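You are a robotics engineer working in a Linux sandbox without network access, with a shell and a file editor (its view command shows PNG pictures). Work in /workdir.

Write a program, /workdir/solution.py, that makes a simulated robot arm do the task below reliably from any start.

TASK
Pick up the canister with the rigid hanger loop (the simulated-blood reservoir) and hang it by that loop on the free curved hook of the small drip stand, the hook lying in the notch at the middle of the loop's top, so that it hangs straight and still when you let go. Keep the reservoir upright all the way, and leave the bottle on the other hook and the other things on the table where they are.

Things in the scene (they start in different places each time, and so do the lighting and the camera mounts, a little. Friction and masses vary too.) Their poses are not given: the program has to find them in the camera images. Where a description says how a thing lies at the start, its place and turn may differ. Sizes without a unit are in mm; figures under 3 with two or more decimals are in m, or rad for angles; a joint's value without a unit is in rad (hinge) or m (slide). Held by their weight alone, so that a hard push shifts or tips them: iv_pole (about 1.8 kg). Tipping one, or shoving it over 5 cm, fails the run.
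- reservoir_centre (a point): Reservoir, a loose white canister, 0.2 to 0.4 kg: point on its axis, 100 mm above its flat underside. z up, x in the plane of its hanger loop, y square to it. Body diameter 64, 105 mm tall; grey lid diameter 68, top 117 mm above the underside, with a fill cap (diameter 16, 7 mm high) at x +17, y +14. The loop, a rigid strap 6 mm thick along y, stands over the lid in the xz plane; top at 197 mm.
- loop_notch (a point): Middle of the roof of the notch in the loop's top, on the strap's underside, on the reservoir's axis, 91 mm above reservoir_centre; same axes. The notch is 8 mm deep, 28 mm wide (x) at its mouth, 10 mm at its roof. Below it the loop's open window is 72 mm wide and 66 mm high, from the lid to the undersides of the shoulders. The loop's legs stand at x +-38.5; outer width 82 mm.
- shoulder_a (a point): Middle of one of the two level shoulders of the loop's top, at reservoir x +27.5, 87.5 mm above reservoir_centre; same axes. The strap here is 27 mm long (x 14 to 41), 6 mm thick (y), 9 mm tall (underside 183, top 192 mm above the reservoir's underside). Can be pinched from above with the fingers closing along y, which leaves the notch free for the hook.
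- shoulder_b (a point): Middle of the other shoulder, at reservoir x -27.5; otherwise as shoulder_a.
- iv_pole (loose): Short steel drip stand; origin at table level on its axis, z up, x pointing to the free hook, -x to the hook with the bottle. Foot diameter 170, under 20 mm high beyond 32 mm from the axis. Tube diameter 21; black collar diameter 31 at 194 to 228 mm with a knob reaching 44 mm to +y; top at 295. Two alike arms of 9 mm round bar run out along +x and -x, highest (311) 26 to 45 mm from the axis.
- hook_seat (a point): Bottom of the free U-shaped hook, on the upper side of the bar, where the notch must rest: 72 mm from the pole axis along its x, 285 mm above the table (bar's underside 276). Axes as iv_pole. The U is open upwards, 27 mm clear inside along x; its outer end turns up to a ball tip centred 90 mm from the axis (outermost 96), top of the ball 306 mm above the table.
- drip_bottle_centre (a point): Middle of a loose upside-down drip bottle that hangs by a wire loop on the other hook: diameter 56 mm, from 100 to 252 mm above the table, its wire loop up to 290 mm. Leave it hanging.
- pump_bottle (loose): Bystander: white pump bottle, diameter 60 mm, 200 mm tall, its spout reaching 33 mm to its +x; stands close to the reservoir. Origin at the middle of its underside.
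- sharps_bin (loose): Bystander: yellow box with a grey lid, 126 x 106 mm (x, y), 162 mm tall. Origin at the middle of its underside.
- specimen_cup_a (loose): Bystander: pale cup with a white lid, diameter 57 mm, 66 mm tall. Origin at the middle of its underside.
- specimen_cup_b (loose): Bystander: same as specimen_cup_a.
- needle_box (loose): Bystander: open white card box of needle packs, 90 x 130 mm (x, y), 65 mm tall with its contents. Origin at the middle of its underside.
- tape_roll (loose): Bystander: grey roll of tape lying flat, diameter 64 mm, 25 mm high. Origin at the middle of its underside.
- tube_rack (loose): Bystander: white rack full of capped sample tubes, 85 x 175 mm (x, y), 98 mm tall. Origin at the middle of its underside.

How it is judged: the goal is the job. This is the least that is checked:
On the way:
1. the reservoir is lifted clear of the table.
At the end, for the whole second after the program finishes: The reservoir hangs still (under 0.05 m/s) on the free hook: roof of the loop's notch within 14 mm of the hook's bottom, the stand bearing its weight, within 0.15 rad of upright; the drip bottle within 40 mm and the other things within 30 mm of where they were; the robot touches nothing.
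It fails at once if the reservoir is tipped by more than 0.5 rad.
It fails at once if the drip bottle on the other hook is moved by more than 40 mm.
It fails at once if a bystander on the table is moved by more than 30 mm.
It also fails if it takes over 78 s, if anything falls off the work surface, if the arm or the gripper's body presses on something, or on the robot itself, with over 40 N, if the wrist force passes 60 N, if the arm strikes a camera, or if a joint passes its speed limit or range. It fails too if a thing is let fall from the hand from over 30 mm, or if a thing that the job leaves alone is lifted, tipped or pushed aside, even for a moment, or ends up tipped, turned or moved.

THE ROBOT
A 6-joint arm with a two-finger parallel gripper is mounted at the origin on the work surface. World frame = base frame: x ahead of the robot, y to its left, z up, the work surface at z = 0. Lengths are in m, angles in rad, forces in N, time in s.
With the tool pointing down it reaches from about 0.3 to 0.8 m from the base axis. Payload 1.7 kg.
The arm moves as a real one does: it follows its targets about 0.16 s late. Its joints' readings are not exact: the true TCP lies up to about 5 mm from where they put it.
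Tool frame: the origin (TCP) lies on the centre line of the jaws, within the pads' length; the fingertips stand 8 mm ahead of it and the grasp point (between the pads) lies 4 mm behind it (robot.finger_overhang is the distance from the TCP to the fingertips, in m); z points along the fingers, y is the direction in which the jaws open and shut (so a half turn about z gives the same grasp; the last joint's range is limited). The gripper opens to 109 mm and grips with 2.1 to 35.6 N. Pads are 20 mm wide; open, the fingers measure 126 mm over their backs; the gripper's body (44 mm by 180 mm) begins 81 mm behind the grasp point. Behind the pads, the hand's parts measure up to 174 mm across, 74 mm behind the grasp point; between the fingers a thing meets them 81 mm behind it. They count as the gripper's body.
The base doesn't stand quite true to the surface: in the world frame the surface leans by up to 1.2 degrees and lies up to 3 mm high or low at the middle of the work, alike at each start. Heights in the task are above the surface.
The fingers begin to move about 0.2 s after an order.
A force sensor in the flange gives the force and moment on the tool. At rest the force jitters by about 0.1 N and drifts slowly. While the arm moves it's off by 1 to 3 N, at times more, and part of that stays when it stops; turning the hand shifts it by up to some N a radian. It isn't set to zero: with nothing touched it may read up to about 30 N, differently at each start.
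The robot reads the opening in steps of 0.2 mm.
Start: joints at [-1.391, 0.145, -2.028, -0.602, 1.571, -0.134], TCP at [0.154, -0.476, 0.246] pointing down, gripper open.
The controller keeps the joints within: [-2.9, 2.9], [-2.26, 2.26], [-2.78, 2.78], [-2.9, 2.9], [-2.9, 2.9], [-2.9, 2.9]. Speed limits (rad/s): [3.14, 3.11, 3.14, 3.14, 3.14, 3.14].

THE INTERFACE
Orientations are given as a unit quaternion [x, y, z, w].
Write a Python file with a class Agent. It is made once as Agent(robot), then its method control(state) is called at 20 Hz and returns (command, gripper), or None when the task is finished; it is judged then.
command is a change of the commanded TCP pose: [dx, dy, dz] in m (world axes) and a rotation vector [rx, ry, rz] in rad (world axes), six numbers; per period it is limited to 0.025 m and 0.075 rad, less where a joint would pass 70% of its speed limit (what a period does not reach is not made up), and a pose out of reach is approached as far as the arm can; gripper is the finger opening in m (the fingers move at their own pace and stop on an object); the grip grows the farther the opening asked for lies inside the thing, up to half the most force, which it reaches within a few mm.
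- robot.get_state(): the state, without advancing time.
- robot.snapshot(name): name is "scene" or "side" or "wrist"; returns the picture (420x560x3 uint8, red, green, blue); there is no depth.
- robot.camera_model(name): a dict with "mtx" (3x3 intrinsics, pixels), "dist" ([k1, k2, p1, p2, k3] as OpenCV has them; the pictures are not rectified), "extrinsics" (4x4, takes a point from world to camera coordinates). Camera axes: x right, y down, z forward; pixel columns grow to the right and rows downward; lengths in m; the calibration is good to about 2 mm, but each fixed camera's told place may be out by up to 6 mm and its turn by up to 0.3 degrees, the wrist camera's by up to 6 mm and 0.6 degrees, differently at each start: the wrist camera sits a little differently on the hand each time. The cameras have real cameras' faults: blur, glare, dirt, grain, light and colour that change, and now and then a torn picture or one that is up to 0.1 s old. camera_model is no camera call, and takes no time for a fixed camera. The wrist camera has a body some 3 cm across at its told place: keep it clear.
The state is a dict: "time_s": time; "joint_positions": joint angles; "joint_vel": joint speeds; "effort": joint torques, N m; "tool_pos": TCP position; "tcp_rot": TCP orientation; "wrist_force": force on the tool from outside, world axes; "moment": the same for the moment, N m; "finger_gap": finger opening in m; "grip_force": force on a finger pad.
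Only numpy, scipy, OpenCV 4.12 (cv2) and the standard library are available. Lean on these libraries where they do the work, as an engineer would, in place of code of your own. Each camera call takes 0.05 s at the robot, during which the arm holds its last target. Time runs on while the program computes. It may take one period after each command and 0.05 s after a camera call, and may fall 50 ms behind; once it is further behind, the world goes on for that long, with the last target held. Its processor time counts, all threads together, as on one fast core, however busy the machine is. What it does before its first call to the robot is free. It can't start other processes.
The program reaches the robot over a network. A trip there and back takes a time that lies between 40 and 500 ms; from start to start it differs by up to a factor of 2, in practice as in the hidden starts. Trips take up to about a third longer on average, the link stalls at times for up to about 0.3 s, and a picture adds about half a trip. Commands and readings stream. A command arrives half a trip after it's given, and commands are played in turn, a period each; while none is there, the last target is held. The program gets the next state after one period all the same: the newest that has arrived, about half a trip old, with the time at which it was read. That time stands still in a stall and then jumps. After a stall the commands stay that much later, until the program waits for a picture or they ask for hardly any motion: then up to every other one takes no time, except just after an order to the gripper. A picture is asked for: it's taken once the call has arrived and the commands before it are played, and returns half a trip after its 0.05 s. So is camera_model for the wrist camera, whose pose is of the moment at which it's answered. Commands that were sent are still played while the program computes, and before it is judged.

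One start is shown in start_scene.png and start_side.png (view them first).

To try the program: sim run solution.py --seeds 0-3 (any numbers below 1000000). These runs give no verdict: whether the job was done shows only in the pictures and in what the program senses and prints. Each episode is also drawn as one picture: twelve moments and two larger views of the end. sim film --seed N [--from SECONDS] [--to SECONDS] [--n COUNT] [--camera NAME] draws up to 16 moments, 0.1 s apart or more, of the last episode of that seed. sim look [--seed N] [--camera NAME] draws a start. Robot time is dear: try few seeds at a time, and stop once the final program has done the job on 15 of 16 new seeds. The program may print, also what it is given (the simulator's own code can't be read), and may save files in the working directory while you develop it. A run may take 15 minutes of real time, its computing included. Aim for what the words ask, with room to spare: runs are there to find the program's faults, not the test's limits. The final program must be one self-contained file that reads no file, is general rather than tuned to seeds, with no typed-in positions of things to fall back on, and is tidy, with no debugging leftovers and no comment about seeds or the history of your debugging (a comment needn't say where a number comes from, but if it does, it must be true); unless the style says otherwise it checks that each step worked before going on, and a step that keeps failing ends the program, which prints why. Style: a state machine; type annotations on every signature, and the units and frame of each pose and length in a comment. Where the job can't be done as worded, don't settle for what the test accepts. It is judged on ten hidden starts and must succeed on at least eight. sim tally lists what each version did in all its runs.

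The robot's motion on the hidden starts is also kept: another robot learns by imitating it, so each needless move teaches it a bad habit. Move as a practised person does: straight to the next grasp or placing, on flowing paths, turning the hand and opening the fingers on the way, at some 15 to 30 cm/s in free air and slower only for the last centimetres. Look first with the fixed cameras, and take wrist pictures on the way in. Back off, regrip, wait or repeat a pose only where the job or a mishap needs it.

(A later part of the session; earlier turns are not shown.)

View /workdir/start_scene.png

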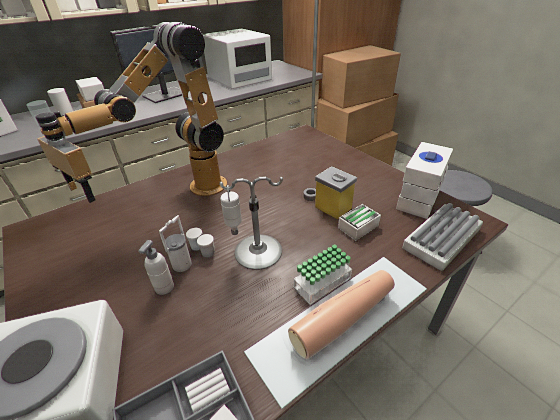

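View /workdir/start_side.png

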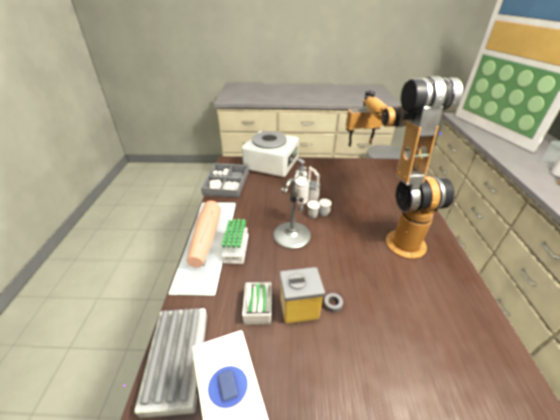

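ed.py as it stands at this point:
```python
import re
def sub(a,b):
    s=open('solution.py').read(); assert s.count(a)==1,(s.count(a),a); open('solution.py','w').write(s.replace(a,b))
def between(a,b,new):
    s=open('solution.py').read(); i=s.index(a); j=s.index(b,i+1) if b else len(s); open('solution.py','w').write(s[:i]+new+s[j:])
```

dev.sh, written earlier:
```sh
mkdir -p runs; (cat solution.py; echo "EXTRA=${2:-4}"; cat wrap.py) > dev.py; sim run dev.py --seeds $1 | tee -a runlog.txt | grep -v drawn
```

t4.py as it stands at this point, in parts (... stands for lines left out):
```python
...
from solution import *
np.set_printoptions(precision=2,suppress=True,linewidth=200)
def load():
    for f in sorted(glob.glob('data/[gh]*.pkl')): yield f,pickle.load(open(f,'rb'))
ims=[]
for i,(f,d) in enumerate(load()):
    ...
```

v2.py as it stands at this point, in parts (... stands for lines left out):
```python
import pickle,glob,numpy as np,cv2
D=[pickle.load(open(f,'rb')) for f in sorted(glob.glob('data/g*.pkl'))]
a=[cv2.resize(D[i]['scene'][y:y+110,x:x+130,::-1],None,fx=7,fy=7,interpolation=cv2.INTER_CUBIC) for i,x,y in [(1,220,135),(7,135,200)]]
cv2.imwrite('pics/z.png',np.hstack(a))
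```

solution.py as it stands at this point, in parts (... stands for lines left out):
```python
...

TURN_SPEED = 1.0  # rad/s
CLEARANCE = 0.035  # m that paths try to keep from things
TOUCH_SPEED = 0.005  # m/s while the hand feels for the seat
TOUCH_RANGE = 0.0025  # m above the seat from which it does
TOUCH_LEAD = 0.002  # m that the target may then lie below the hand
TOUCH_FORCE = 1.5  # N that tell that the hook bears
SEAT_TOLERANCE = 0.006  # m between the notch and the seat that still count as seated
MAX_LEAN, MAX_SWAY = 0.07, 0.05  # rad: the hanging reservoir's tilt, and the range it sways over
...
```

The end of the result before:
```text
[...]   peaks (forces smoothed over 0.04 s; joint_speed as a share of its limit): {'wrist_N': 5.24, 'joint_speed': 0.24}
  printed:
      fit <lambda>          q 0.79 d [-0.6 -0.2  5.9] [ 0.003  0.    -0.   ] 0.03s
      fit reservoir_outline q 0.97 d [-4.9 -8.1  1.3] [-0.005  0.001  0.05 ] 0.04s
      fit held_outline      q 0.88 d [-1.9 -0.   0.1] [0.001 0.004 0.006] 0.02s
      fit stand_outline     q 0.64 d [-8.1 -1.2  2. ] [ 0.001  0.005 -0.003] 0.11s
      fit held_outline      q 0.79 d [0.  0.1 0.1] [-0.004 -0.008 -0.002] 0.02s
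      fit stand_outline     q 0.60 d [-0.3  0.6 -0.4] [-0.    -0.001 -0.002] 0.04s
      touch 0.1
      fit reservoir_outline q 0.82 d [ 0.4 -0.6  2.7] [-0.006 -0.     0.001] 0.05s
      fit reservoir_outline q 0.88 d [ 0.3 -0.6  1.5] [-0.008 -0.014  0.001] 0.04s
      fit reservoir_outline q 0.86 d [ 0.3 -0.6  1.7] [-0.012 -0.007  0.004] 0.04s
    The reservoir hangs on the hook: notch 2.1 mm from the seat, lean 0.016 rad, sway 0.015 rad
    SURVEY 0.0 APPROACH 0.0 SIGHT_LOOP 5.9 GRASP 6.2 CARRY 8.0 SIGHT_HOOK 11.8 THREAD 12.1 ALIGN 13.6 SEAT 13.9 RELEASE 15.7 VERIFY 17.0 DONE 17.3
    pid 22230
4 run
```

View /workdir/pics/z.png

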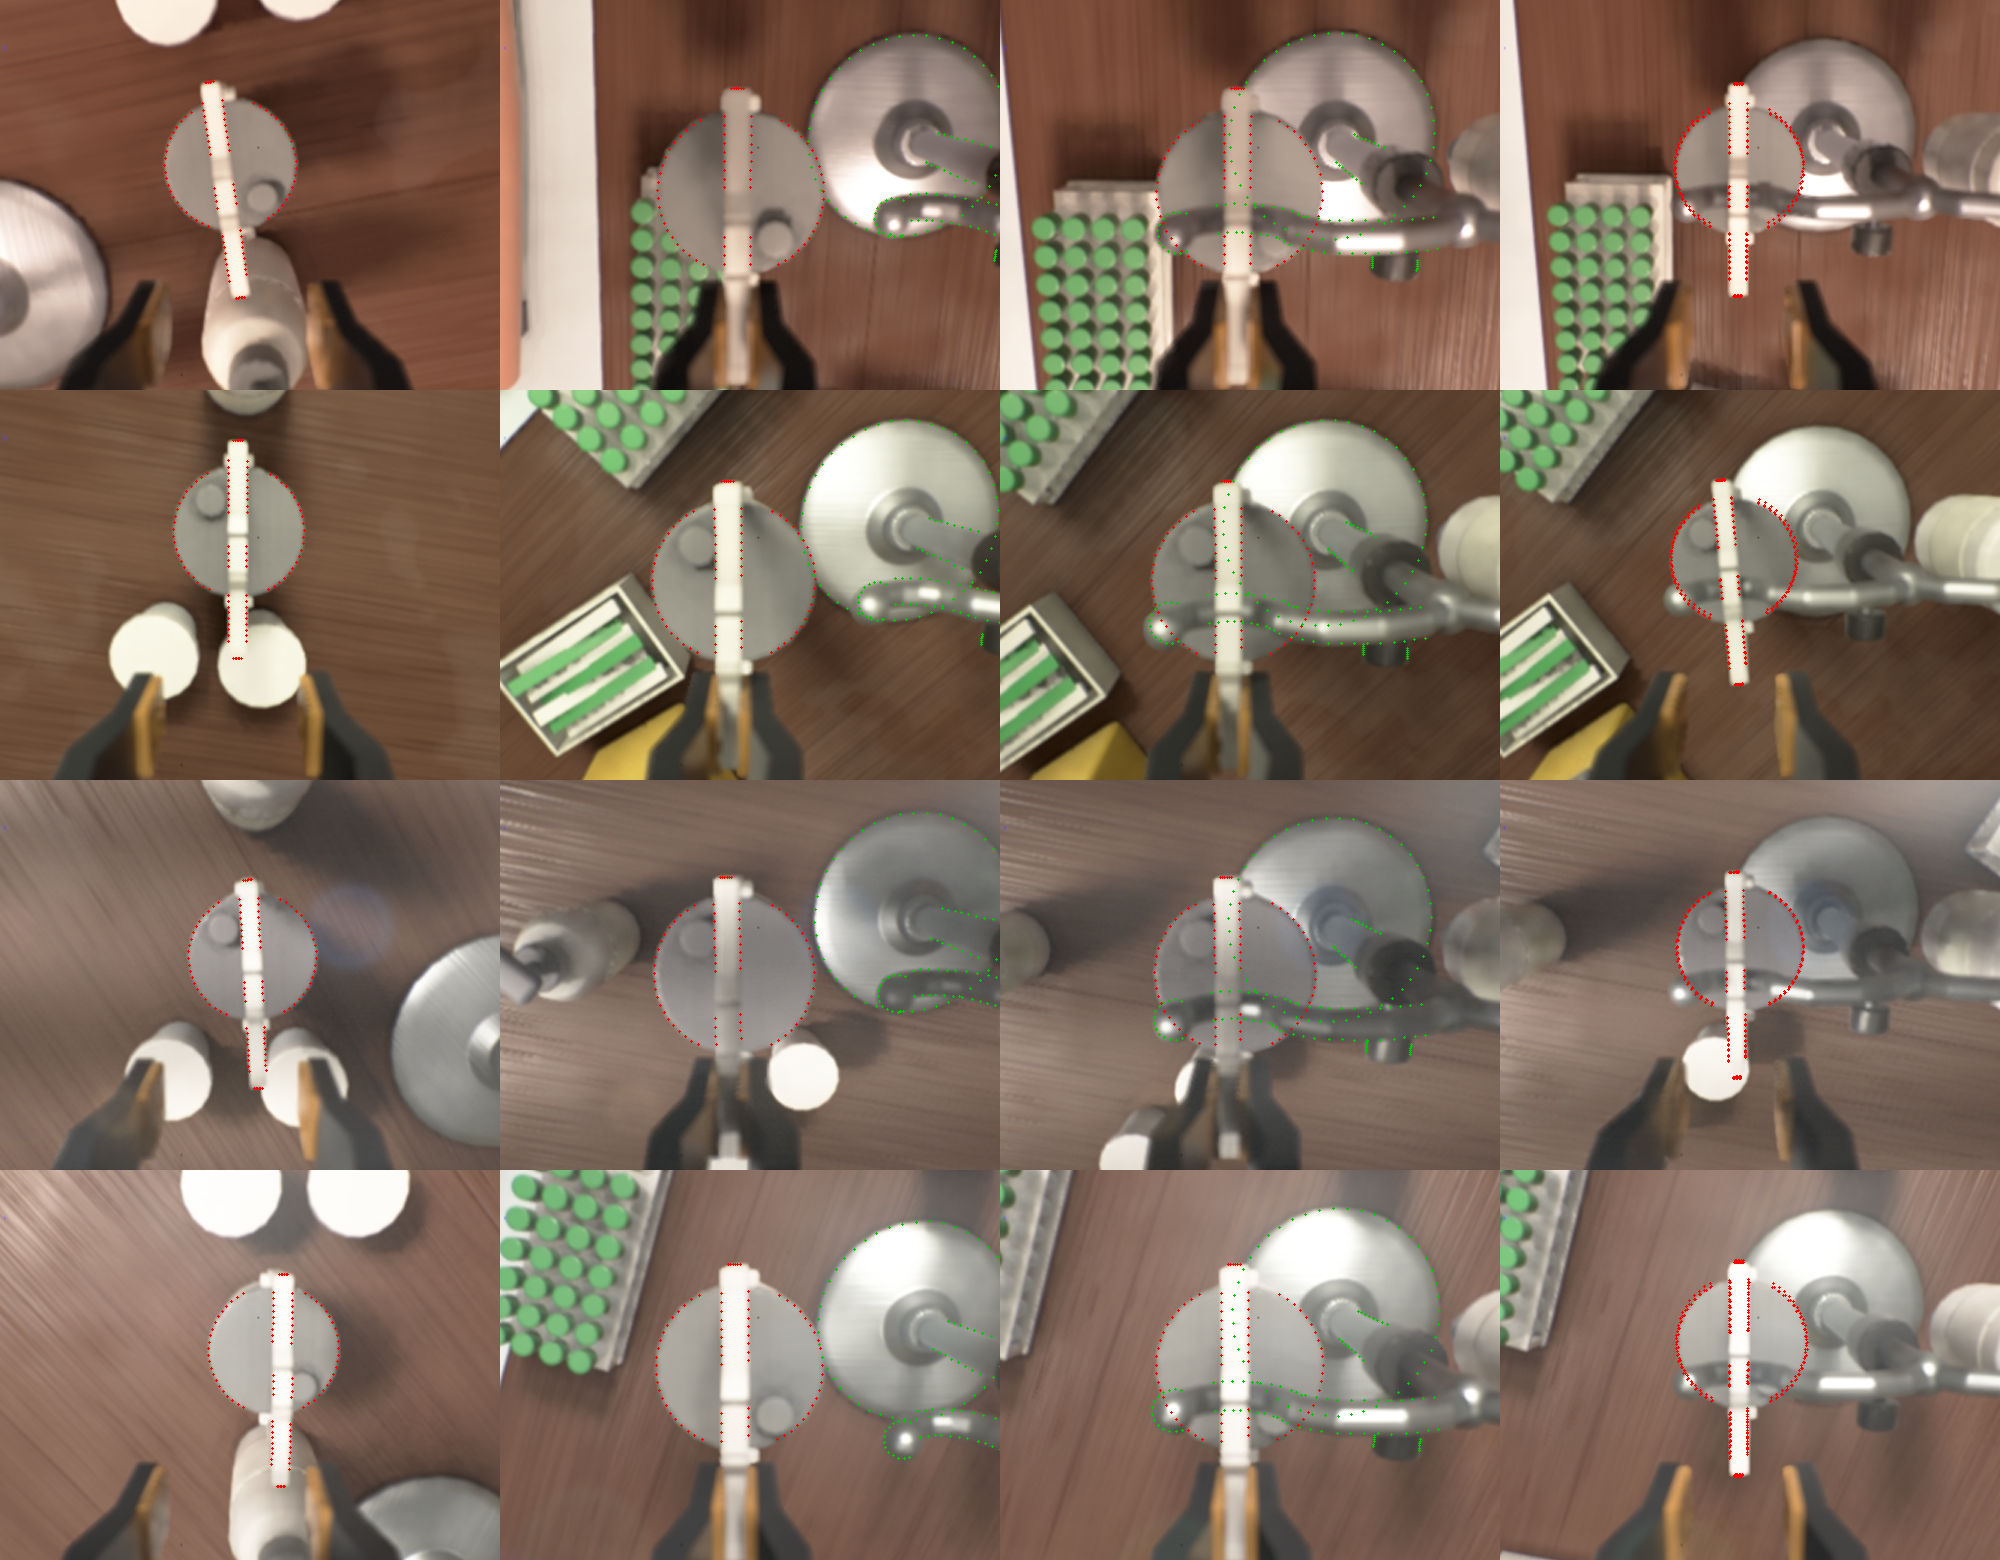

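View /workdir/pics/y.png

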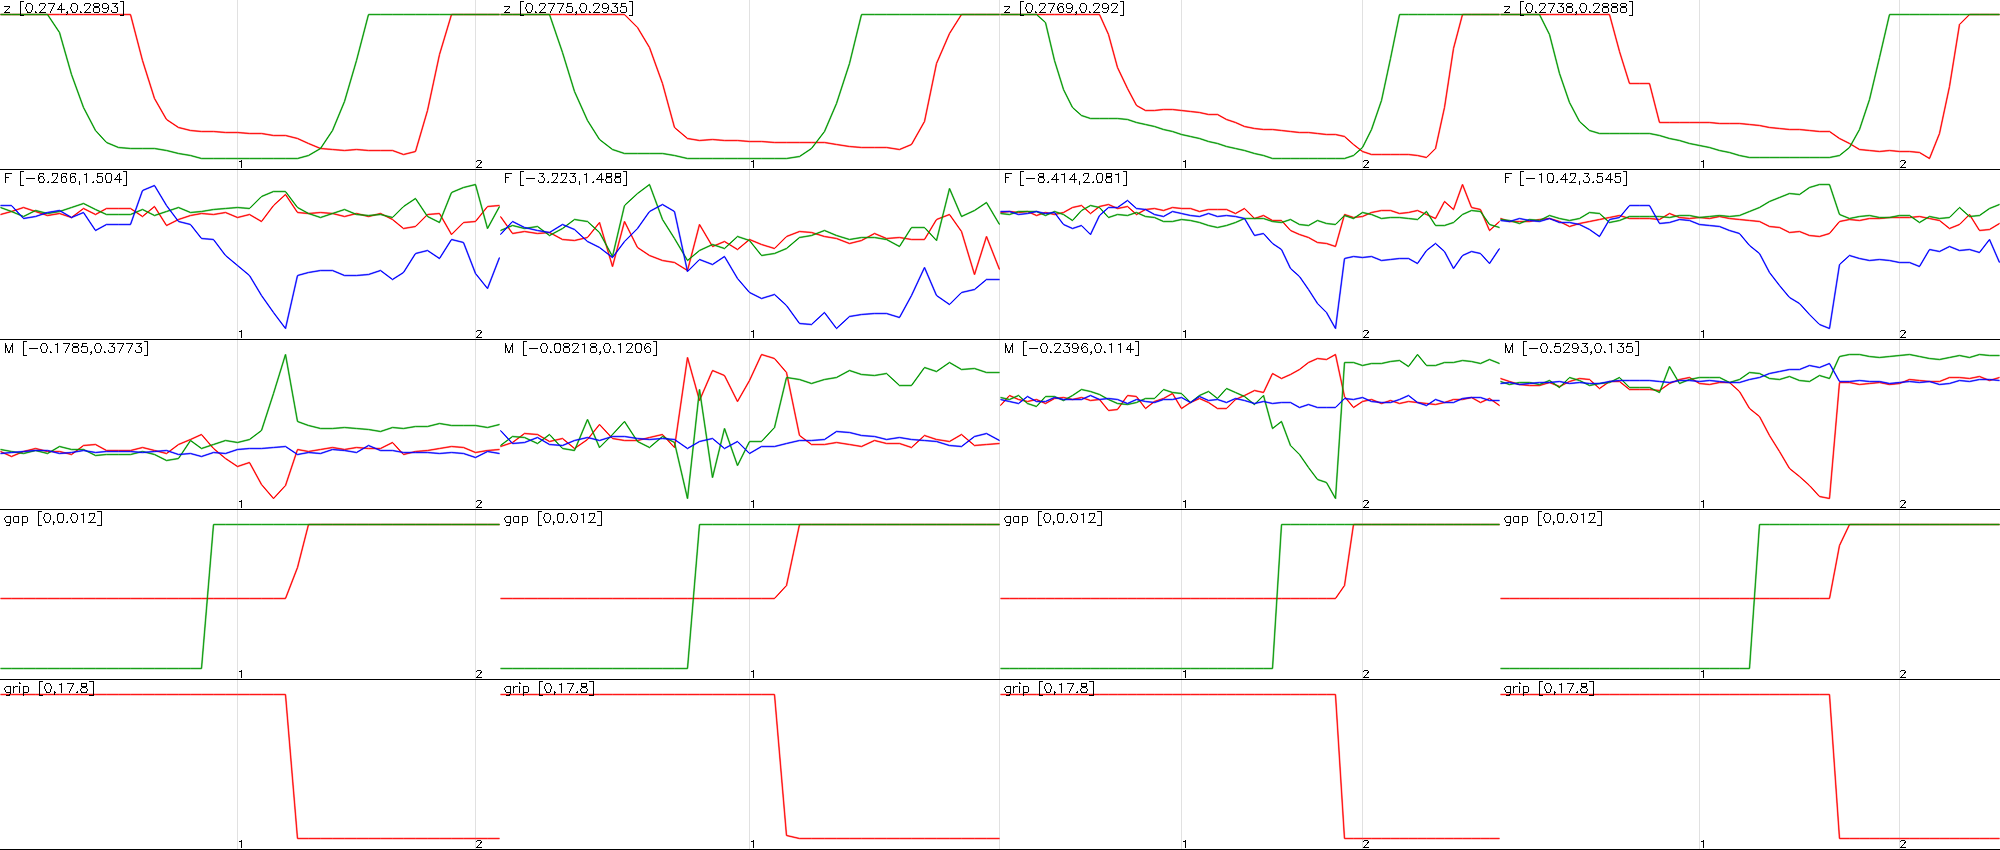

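```bash
cd /workdir; export OPENBLAS_NUM_THREADS=1; python3 - <<'E'
from ed import *
sub("TOUCH_SPEED = 0.005","TOUCH_SPEED = 0.0035")
sub("TOUCH_RANGE = 0.0025","TOUCH_RANGE = 0.003")
sub("TOUCH_LEAD = 0.002 ","TOUCH_LEAD = 0.0017 ")
sub("TOUCH_FORCE = 1.5","TOUCH_FORCE = 1.3")
E
cat > t9.py <<'E'
import pickle,glob,time,sys,os
from multiprocessing import Pool
from solution import *
np.set_printoptions(precision=0,suppress=True,linewidth=200)
D=[pickle.load(open(f,'rb')) for f in sorted(glob.glob('data/[gh]*.pkl'))]
class Rb:
    def __init__(s,d): s.d=d
    def snapshot(s,n): return s.d[n]
    def camera_model(s,n): return s.d[n+'_m']
def one(i):
    d=D[i];a=Agent(Rb(d)); a.reading=d['state']; a.target=a.tool(); a.yaw=heading(a.target); list(a.survey())
    im=np.full((330,320,3),255,np.uint8); P=lambda p:(int(160-p[1]*300),int(270-p[0]*300)); tr=[];C=[]
    for c in a.approach(): tr.append((a.target[:3,3],a.yaw)); C.append(c[0])
    n1=len(tr); a.target=a.reservoir@GRASP; a.pumps=a.pumps[:1]; a.gripping=lambda:True
    for c in a.carry(): tr.append((a.target[:3,3],a.yaw)); C.append(c[0])
    p=np.array([x[0] for x in tr]); y=np.array([x[1] for x in tr]); C=np.array(C); S=posts_at(a.stand,STAND_POSTS)
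    h=np.linalg.norm(p[n1:,:2]-p[n1,:2],axis=1); lift=p[n1:,2]-p[n1,2]; r=np.hypot(p[:,0],p[:,1])
    s=f'{i} T {n1/20:.1f} {(len(tr)-n1)/20:.1f} appr '+str(np.array([clearance(p[:n1],y[:n1],HAND_POSTS,a.obstacles()).min(),clearance(p[n1:],y[n1:],HAND_POSTS,S).min()])*1000)+' load stand/pump/bin '+str(np.array([clearance(p[n1:],y[n1:],LOAD_POSTS,o).min() for o in(S,a.pumps,posts_at(a.bin,BIN_POSTS))])*1000)+f' drift@70 {h[lift<.07].max()*1000:.0f} @105 {h[lift<.105].max()*1000:.0f} r {r.min():.2f} {r.max():.2f} z {p[:n1,2].max():.2f} {p[n1:,2].max():.2f} q6 {np.abs(y-np.arctan2(p[:,1],p[:,0])).max():.1f} w {np.abs(C[:,5]).max()*20:.1f} acc {np.linalg.norm(np.diff(C[:,:3],axis=0),axis=1).max()*400:.1f} turn {y[n1]-y[0]:.1f} {y[-1]-y[n1]:.1f}'
    for o in a.obstacles(): cv2.circle(im,P(o),int(o[2]*300),(0,0,0))
    for k in range(n1,len(p)): cv2.circle(im,P(p[k,:2]+.0265*np.array([np.cos(y[k]),np.sin(y[k])])),10,(230,200,200))
    for k,q in enumerate(p): cv2.circle(im,P(q),1,(0,0,255) if k<n1 else (0,140,0),-1)
    cv2.putText(im,str(i),(3,45),0,.6,(0,0,0)); return s,im[25:235]
R=Pool(4).map(one,range(48)); print('\n'.join(r[0] for r in R))
cv2.imwrite('pics/z.png',np.vstack([np.hstack([r[1] for r in R[i:i+6]]) for i in range(0,48,6)]))
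E
python3 t9.py; bash dev.sh 8-9 0 1
```

View /workdir/pics/z.png

```text
0 T 4.7 4.2 appr [35. 17.] load stand/pump/bin [ 36.  17. 431.] drift@70 1 @105 7 r 0.33 0.68 z 0.24 0.32 q6 0.8 w 0.8 acc 0.8 turn 2.5 -1.3
1 T 3.8 2.4 appr [33. 17.] load stand/pump/bin [ 36.  23. 379.] drift@70 1 @105 10 r 0.33 0.55 z 0.37 0.32 q6 1.9 w 0.6 acc 0.9 turn 0.1 0.6
2 T 1.9 2.3 appr [36. 12.] load stand/pump/bin [ 35.  17. 410.] drift@70 1 @105 10 r 0.46 0.59 z 0.24 0.32 q6 2.2 w 0.7 acc 0.8 turn -0.4 -0.7
3 T 2.4 3.5 appr [36.  9.] load stand/pump/bin [34. 19. 57.] drift@70 2 @105 16 r 0.47 0.58 z 0.24 0.32 q6 1.9 w 0.8 acc 0.7 turn -1.1 1.1
4 T 3.6 4.2 appr [33. 17.] load stand/pump/bin [25. 23. 96.] drift@70 1 @105 2 r 0.33 0.72 z 0.37 0.41 q6 2.5 w 0.6 acc 0.9 turn -0.4 -0.8
5 T 2.5 3.5 appr [35. 16.] load stand/pump/bin [ 36.  17. 102.] drift@70 1 @105 10 r 0.48 0.66 z 0.24 0.32 q6 1.8 w 0.8 acc 0.8 turn 1.0 -1.3
6 T 4.0 3.8 appr [31. 10.] load stand/pump/bin [ 34.  18. 204.] drift@70 2 @105 18 r 0.33 0.67 z 0.38 0.32 q6 1.5 w 0.7 acc 0.9 turn 0.4 1.4
7 T 2.4 2.2 appr [36. 10.] load stand/pump/bin [ 36.  19. 232.] drift@70 1 @105 10 r 0.47 0.60 z 0.24 0.32 q6 1.9 w 0.6 acc 0.8 turn -0.7 0.1
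8 T 3.2 3.0 appr [35. 17.] load stand/pump/bin [ 34.  30. 248.] drift@70 1 @105 10 r 0.33 0.70 z 0.24 0.32 q6 1.4 w 0.3 acc 0.8 turn 0.5 -0.3
9 T 3.5 3.2 appr [34. 17.] load stand/pump/bin [ 34.  15. 254.] drift@70 2 @105 12 r 0.33 0.73 z 0.28 0.32 q6 2.0 w 0.6 acc 0.8 turn 0.3 -1.0
10 T 4.2 3.8 appr [33. 17.] load stand/pump/bin [31. 23. 72.] drift@70 2 @105 21 r 0.33 0.59 z 0.30 0.33 q6 0.6 w 0.7 acc 0.8 turn 1.7 -0.1
11 T 3.9 3.4 appr [23.  8.] load stand/pump/bin [ 31.  15. 132.] drift@70 2 @105 18 r 0.33 0.59 z 0.37 0.32 q6 0.3 w 0.7 acc 0.8 turn 1.5 -0.3
12 T 2.7 5.8 appr [36. 17.] load stand/pump/bin [ 36.  23. 443.] drift@70 1 @105 7 r 0.50 0.67 z 0.24 0.32 q6 2.0 w 1.0 acc 0.9 turn -1.3 2.7
13 T 3.7 4.2 appr [29. 17.] load stand/pump/bin [ 19.  24. 226.] drift@70 0 @105 1 r 0.33 0.73 z 0.38 0.45 q6 2.4 w 0.6 acc 0.9 turn -0.1 -0.8
14 T 1.9 5.5 appr [35. 17.] load stand/pump/bin [ 36.  15. 467.] drift@70 1 @105 7 r 0.49 0.64 z 0.24 0.33 q6 1.2 w 0.9 acc 0.9 turn -0.6 2.1
15 T 3.3 4.4 appr [36. 17.] load stand/pump/bin [29. 10. 81.] drift@70 1 @105 6 r 0.33 0.63 z 0.24 0.34 q6 1.5 w 0.8 acc 0.8 turn 0.3 1.5
16 T 4.3 3.0 appr [31.  8.] load stand/pump/bin [ 34.  18. 242.] drift@70 1 @105 8 r 0.36 0.70 z 0.38 0.32 q6 1.5 w 0.8 acc 0.9 turn 2.0 0.6
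17 T 2.6 3.0 appr [35. 12.] load stand/pump/bin [ 36.  17. 262.] drift@70 1 @105 10 r 0.49 0.67 z 0.24 0.32 q6 1.5 w 0.8 acc 0.8 turn 1.1 -1.3
18 T 1.9 3.9 appr [61.  7.] load stand/pump/bin [ 30.  23. 179.] drift@70 1 @105 11 r 0.48 0.66 z 0.24 0.32 q6 1.0 w 0.9 acc 0.7 turn 1.0 -0.6
19 T 1.8 3.5 appr [36. 10.] load stand/pump/bin [ 34.  21. 248.] drift@70 2 @105 18 r 0.49 0.71 z 0.24 0.32 q6 1.2 w 0.6 acc 0.8 turn -0.5 0.6
20 T 2.5 2.8 appr [35. 17.] load stand/pump/bin [ 36.  45. 384.] drift@70 0 @105 4 r 0.48 0.61 z 0.24 0.32 q6 1.0 w 1.0 acc 0.9 turn 0.8 1.2
21 T 4.2 3.1 appr [35. 17.] load stand/pump/bin [ 36.  30. 344.] drift@70 1 @105 8 r 0.33 0.70 z 0.24 0.32 q6 2.0 w 0.8 acc 0.8 turn 0.0 0.9
22 T 2.4 4.3 appr [35. 12.] load stand/pump/bin [ 20.  28. 219.] drift@70 0 @105 1 r 0.46 0.67 z 0.24 0.45 q6 1.8 w 0.8 acc 0.9 turn -1.0 1.1
23 T 3.6 4.8 appr [36. 17.] load stand/pump/bin [24. 18. 99.] drift@70 1 @105 4 r 0.33 0.70 z 0.24 0.35 q6 2.1 w 0.6 acc 0.8 turn 0.5 -1.1
24 T 2.5 3.4 appr [35. 16.] load stand/pump/bin [ 36.  17. 237.] drift@70 1 @105 8 r 0.49 0.69 z 0.24 0.32 q6 1.5 w 0.8 acc 0.8 turn 0.8 -1.1
25 T 2.1 4.5 appr [35.  5.] load stand/pump/bin [ 22.  23. 204.] drift@70 0 @105 1 r 0.49 0.71 z 0.24 0.41 q6 1.6 w 0.7 acc 0.8 turn -0.8 0.6
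26 T 3.6 3.9 appr [33. 10.] load stand/pump/bin [33. 23. 86.] drift@70 2 @105 18 r 0.33 0.64 z 0.28 0.32 q6 1.9 w 0.7 acc 0.8 turn -0.1 1.4
27 T 4.3 3.5 appr [33. 10.] load stand/pump/bin [33. 19. 52.] drift@70 2 @105 19 r 0.34 0.65 z 0.36 0.32 q6 1.2 w 0.7 acc 0.9 turn 1.7 0.4
28 T 3.9 4.0 appr [33. 17.] load stand/pump/bin [ 33.  19. 372.] drift@70 0 @105 2 r 0.34 0.72 z 0.29 0.36 q6 2.4 w 0.8 acc 0.8 turn -0.6 1.4
29 T 4.6 4.1 appr [33.  4.] load stand/pump/bin [ 28.  25. 115.] drift@70 2 @105 17 r 0.33 0.67 z 0.29 0.32 q6 0.9 w 0.8 acc 0.8 turn 2.6 -0.7
30 T 1.9 2.5 appr [36. 13.] load stand/pump/bin [ 35.  22. 506.] drift@70 1 @105 10 r 0.45 0.66 z 0.24 0.32 q6 2.4 w 0.7 acc 0.8 turn -0.8 -0.7
31 T 3.4 5.1 appr [33. 17.] load stand/pump/bin [ 13.  23. 106.] drift@70 0 @105 1 r 0.33 0.68 z 0.37 0.51 q6 2.4 w 0.7 acc 0.8 turn 0.2 -1.1
32 T 2.3 3.5 appr [35.  7.] load stand/pump/bin [ 32.  15. 139.] drift@70 1 @105 11 r 0.49 0.74 z 0.24 0.32 q6 1.5 w 0.6 acc 0.8 turn 0.7 -0.7
33 T 2.5 5.0 appr [35.  9.] load stand/pump/bin [ 14.  22. 179.] drift@70 0 @105 1 r 0.46 0.67 z 0.24 0.51 q6 2.0 w 0.8 acc 0.9 turn -1.2 1.3
34 T 3.9 3.4 appr [33. 17.] load stand/pump/bin [ 34.  26. 185.] drift@70 2 @105 15 r 0.48 0.60 z 0.30 0.32 q6 2.4 w 0.8 acc 0.9 turn 0.4 -1.5
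35 T 3.9 4.6 appr [45. 17.] load stand/pump/bin [ 27.  17. 162.] drift@70 2 @105 20 r 0.33 0.66 z 0.24 0.33 q6 1.4 w 0.5 acc 0.8 turn 0.6 1.1
36 T 4.2 3.3 appr [33. 17.] load stand/pump/bin [ 36.  21. 392.] drift@70 1 @105 8 r 0.33 0.64 z 0.29 0.32 q6 0.8 w 0.9 acc 0.8 turn 2.0 -1.4
37 T 1.6 3.9 appr [35. 17.] load stand/pump/bin [ 36.  10. 167.] drift@70 1 @105 8 r 0.50 0.64 z 0.24 0.32 q6 2.2 w 0.6 acc 0.7 turn -0.4 -0.5
38 T 2.5 4.8 appr [35. 17.] load stand/pump/bin [31. 25. 74.] drift@70 2 @105 16 r 0.33 0.52 z 0.24 0.33 q6 2.1 w 0.9 acc 0.8 turn -1.4 2.4
39 T 2.5 3.5 appr [72.  9.] load stand/pump/bin [ 32.  31. 122.] drift@70 1 @105 5 r 0.48 0.63 z 0.24 0.34 q6 0.9 w 0.9 acc 0.7 turn 1.4 -0.9
40 T 4.3 2.5 appr [34. 10.] load stand/pump/bin [ 32.  14. 301.] drift@70 1 @105 8 r 0.46 0.65 z 0.30 0.32 q6 1.5 w 0.8 acc 0.9 turn 2.0 0.8
41 T 4.2 3.2 appr [31. 12.] load stand/pump/bin [ 34.  18. 322.] drift@70 1 @105 8 r 0.33 0.59 z 0.37 0.32 q6 2.1 w 0.9 acc 0.8 turn 2.1 1.3
42 T 2.1 2.8 appr [36. 15.] load stand/pump/bin [ 36.  17. 324.] drift@70 1 @105 11 r 0.50 0.65 z 0.24 0.32 q6 2.0 w 0.8 acc 0.8 turn -0.9 0.1
43 T 1.9 2.5 appr [45. 17.] load stand/pump/bin [ 35.  25. 478.] drift@70 1 @105 10 r 0.50 0.66 z 0.24 0.32 q6 2.3 w 0.7 acc 0.8 turn -0.7 -0.8
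44 T 4.1 3.2 appr [47. 17.] load stand/pump/bin [ 34.  16. 412.] drift@70 1 @105 7 r 0.33 0.62 z 0.24 0.32 q6 1.0 w 0.7 acc 0.8 turn 1.7 -1.0
45 T 3.5 4.5 appr [33.  9.] load stand/pump/bin [31. 12. 64.] drift@70 1 @105 4 r 0.33 0.63 z 0.28 0.35 q6 1.4 w 0.8 acc 0.8 turn 0.3 1.5
46 T 4.2 3.1 appr [37. 11.] load stand/pump/bin [ 34.  19. 327.] drift@70 2 @105 11 r 0.33 0.69 z 0.24 0.32 q6 2.0 w 0.8 acc 0.8 turn 2.4 0.9
47 T 4.2 3.2 appr [33. 17.] load stand/pump/bin [ 34.  23. 409.] drift@70 1 @105 6 r 0.33 0.60 z 0.24 0.32 q6 0.6 w 0.8 acc 0.8 turn 2.2 -0.8
seed 8: ran (27.92 s, 1.39 s of it while the program computed)
  peaks (forces smoothed over 0.04 s; joint_speed as a share of its limit): {'wrist_N': 10.6, 'joint_speed': 0.27}
  printed:
      fit <lambda>          q 0.91 d [-0.8 -0.9 -0.6] [-0.005  0.     0.007] 0.03s
      fit reservoir_outline q 0.34 d [-0.2 -4.  -0.5] [ 0.     0.001 -0.263] 0.06s
      fit reservoir_outline q 0.89 d [-1.7 -1.2  0.1] [ 0.005 -0.005 -0.757] 0.04s
      fit reservoir_outline q 0.32 d [ 0.3 -6.4 -9.5] [ 0.001  0.003 -0.224] 0.03s
      fit reservoir_outline q 0.21 d [-6.5  6.8  0.6] [-0.001 -0.     1.398] 0.04s
      fit reservoir_outline q 0.13 d [-5.8 -7.3  0.2] [-0.001 -0.001 -1.079] 0.04s
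    SIGHT_LOOP: the loop is not where it seemed from afar; trying again
      fit reservoir_outline q 0.99 d [-0.2 -0.8  1.3] [-0.005 -0.003  0.001] 0.04s
      fit held_outline      q 0.91 d [-2.1 -0.2  0.2] [-0.001 -0.002 -0.001] 0.03s
      fit stand_outline     q 0.57 d [-1.6  9.6  0.5] [-0.006 -0.    -0.025] 0.12s
      fit held_outline      q 0.92 d [0.1 0.  0. ] [ 0.002 -0.    -0.001] 0.02s
      fit stand_outline     q 0.58 d [ 0.3 -0.3 -1.8] [0.005 0.002 0.026] 0.05s
      touch 4.1
      fit reservoir_outline q 0.91 d [0.9 0.6 3.9] [ 0.006 -0.028 -0.005] 0.05s
      fit reservoir_outline q 0.85 d [0.7 0.5 2.8] [ 0.005 -0.09  -0.005] 0.05s
      fit reservoir_outline q 0.84 d [1.  0.5 1.9] [-0.003  0.069 -0.006] 0.05s
    VERIFY: notch 3.1 mm from the seat, lean 0.090 rad, sway 0.159 rad; trying again
      fit held_outline      q 0.91 d [-0.9 -0.2 -0. ] [ 0.002 -0.033 -0.   ] 0.03s
      fit stand_outline     q 0.56 d [-0.1  0.1 -0. ] [-0.    -0.001 -0.004] 0.07s
      touch 4.5
      fit reservoir_outline q 0.86 d [0.7 0.1 4.1] [ 0.001  0.007 -0.001] 0.06s
      fit reservoir_outline q 0.86 d [0.7 0.  2.9] [-0.001  0.002 -0.001] 0.06s
      fit reservoir_outline q 0.88 d [ 0.7 -0.   2.5] [-0.001  0.013 -0.   ] 0.06s
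    The reservoir hangs on the hook: notch 3.2 mm from the seat, lean 0.013 rad, sway 0.011 rad
    SURVEY 0.0 APPROACH 0.0 SIGHT_LOOP 5.3 APPROACH 5.7 SIGHT_LOOP 7.7 GRASP 8.0 CARRY 9.9 SIGHT_HOOK 12.9 THREAD 13.2 ALIGN 14.8 SEAT 15.1 RELEASE 17.4 VERIFY 18.7 REGRIP 19.0 ALIGN 21.9 SEAT 22.2 RELEASE 23.9 VERIFY 25.2 DONE 25.5
    pid 26929
seed 9: ran (27.25 s, 1.31 s of it while the program computed)
  peaks (forces smoothed over 0.04 s; joint_speed as a share of its limit): {'wrist_N': 9.69, 'joint_speed': 0.28}
  printed:
      fit <lambda>          q 0.93 d [-0.6  3.5 -2. ] [-0.002  0.009  0.001] 0.04s
      fit reservoir_outline q 0.32 d [-9.7 -0.5 -6. ] [ 0.002 -0.001 -0.3  ] 0.04s
      fit reservoir_outline q 0.79 d [-0.7  0.6 -0.2] [ 0.003  0.001 -1.003] 0.03s
      fit reservoir_outline q 0.31 d [ 1.3 -6.4 -0.1] [ 0.001 -0.001 -0.688] 0.03s
      fit reservoir_outline q 0.16 d [-5.5 -5.4  0. ] [-0.    -0.     1.409] 0.03s
      fit reservoir_outline q 0.27 d [-0.1 -2.6 -7. ] [-0.002  0.002 -1.54 ] 0.03s
    SIGHT_LOOP: the loop is not where it seemed from afar; trying again
      fit reservoir_outline q 0.98 d [-1.1 -0.7  0.9] [-0.    -0.002  0.001] 0.04s
      fit held_outline      q 0.70 d [-0.3 -0.1  0.1] [-0.     0.009 -0.003] 0.03s
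      fit stand_outline     q 0.51 d [-0.3 -6.3  0.6] [-0.012 -0.    -0.076] 0.12s
      fit held_outline      q 0.74 d [ 0.1 -0.1  0.1] [-0.001 -0.003  0.005] 0.02s
      fit stand_outline     q 0.57 d [-0.3 -2.7 -1.2] [ 0.013 -0.     0.051] 0.06s
      touch 1.1
      fit reservoir_outline q 0.86 d [-0.9  0.9  2.1] [ 0.011 -0.006  0.001] 0.05s
      fit reservoir_outline q 0.81 d [-1.5  0.8  1.8] [ 0.007 -0.136  0.001] 0.05s
      fit reservoir_outline q 0.84 d [-0.9  0.8  1.1] [ 0.001 -0.024 -0.   ] 0.05s
    VERIFY: notch 2.2 mm from the seat, lean 0.135 rad, sway 0.130 rad; trying again
      fit held_outline      q 0.76 d [-0.6 -0.3 -0. ] [0.002 0.055 0.018] 0.03s
      fit stand_outline     q 0.58 d [ 0.1 -0.1  0.5] [ 0.001 -0.     0.003] 0.06s
      touch 2.8
      fit reservoir_outline q 0.87 d [0.3 0.3 0.6] [-0.     0.005 -0.014] 0.05s
      fit reservoir_outline q 0.90 d [ 0.3  0.2 -0.1] [-0.     0.005 -0.013] 0.06s
      fit reservoir_outline q 0.89 d [ 0.5  0.2 -0.2] [-0.001  0.008 -0.012] 0.06s
    The reservoir hangs on the hook: notch 0.4 mm from the seat, lean 0.008 rad, sway 0.003 rad
    SURVEY 0.0 APPROACH 0.0 SIGHT_LOOP 5.0 APPROACH 5.3 SIGHT_LOOP 7.3 GRASP 7.6 CARRY 9.4 SIGHT_HOOK 12.6 THREAD 12.9 ALIGN 14.3 SEAT 14.6 RELEASE 17.3 VERIFY 18.5 REGRIP 18.9 ALIGN 21.5 SEAT 21.8 RELEASE 23.7 VERIFY 24.9 DONE 25.2
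    pid 26928
2 run
```

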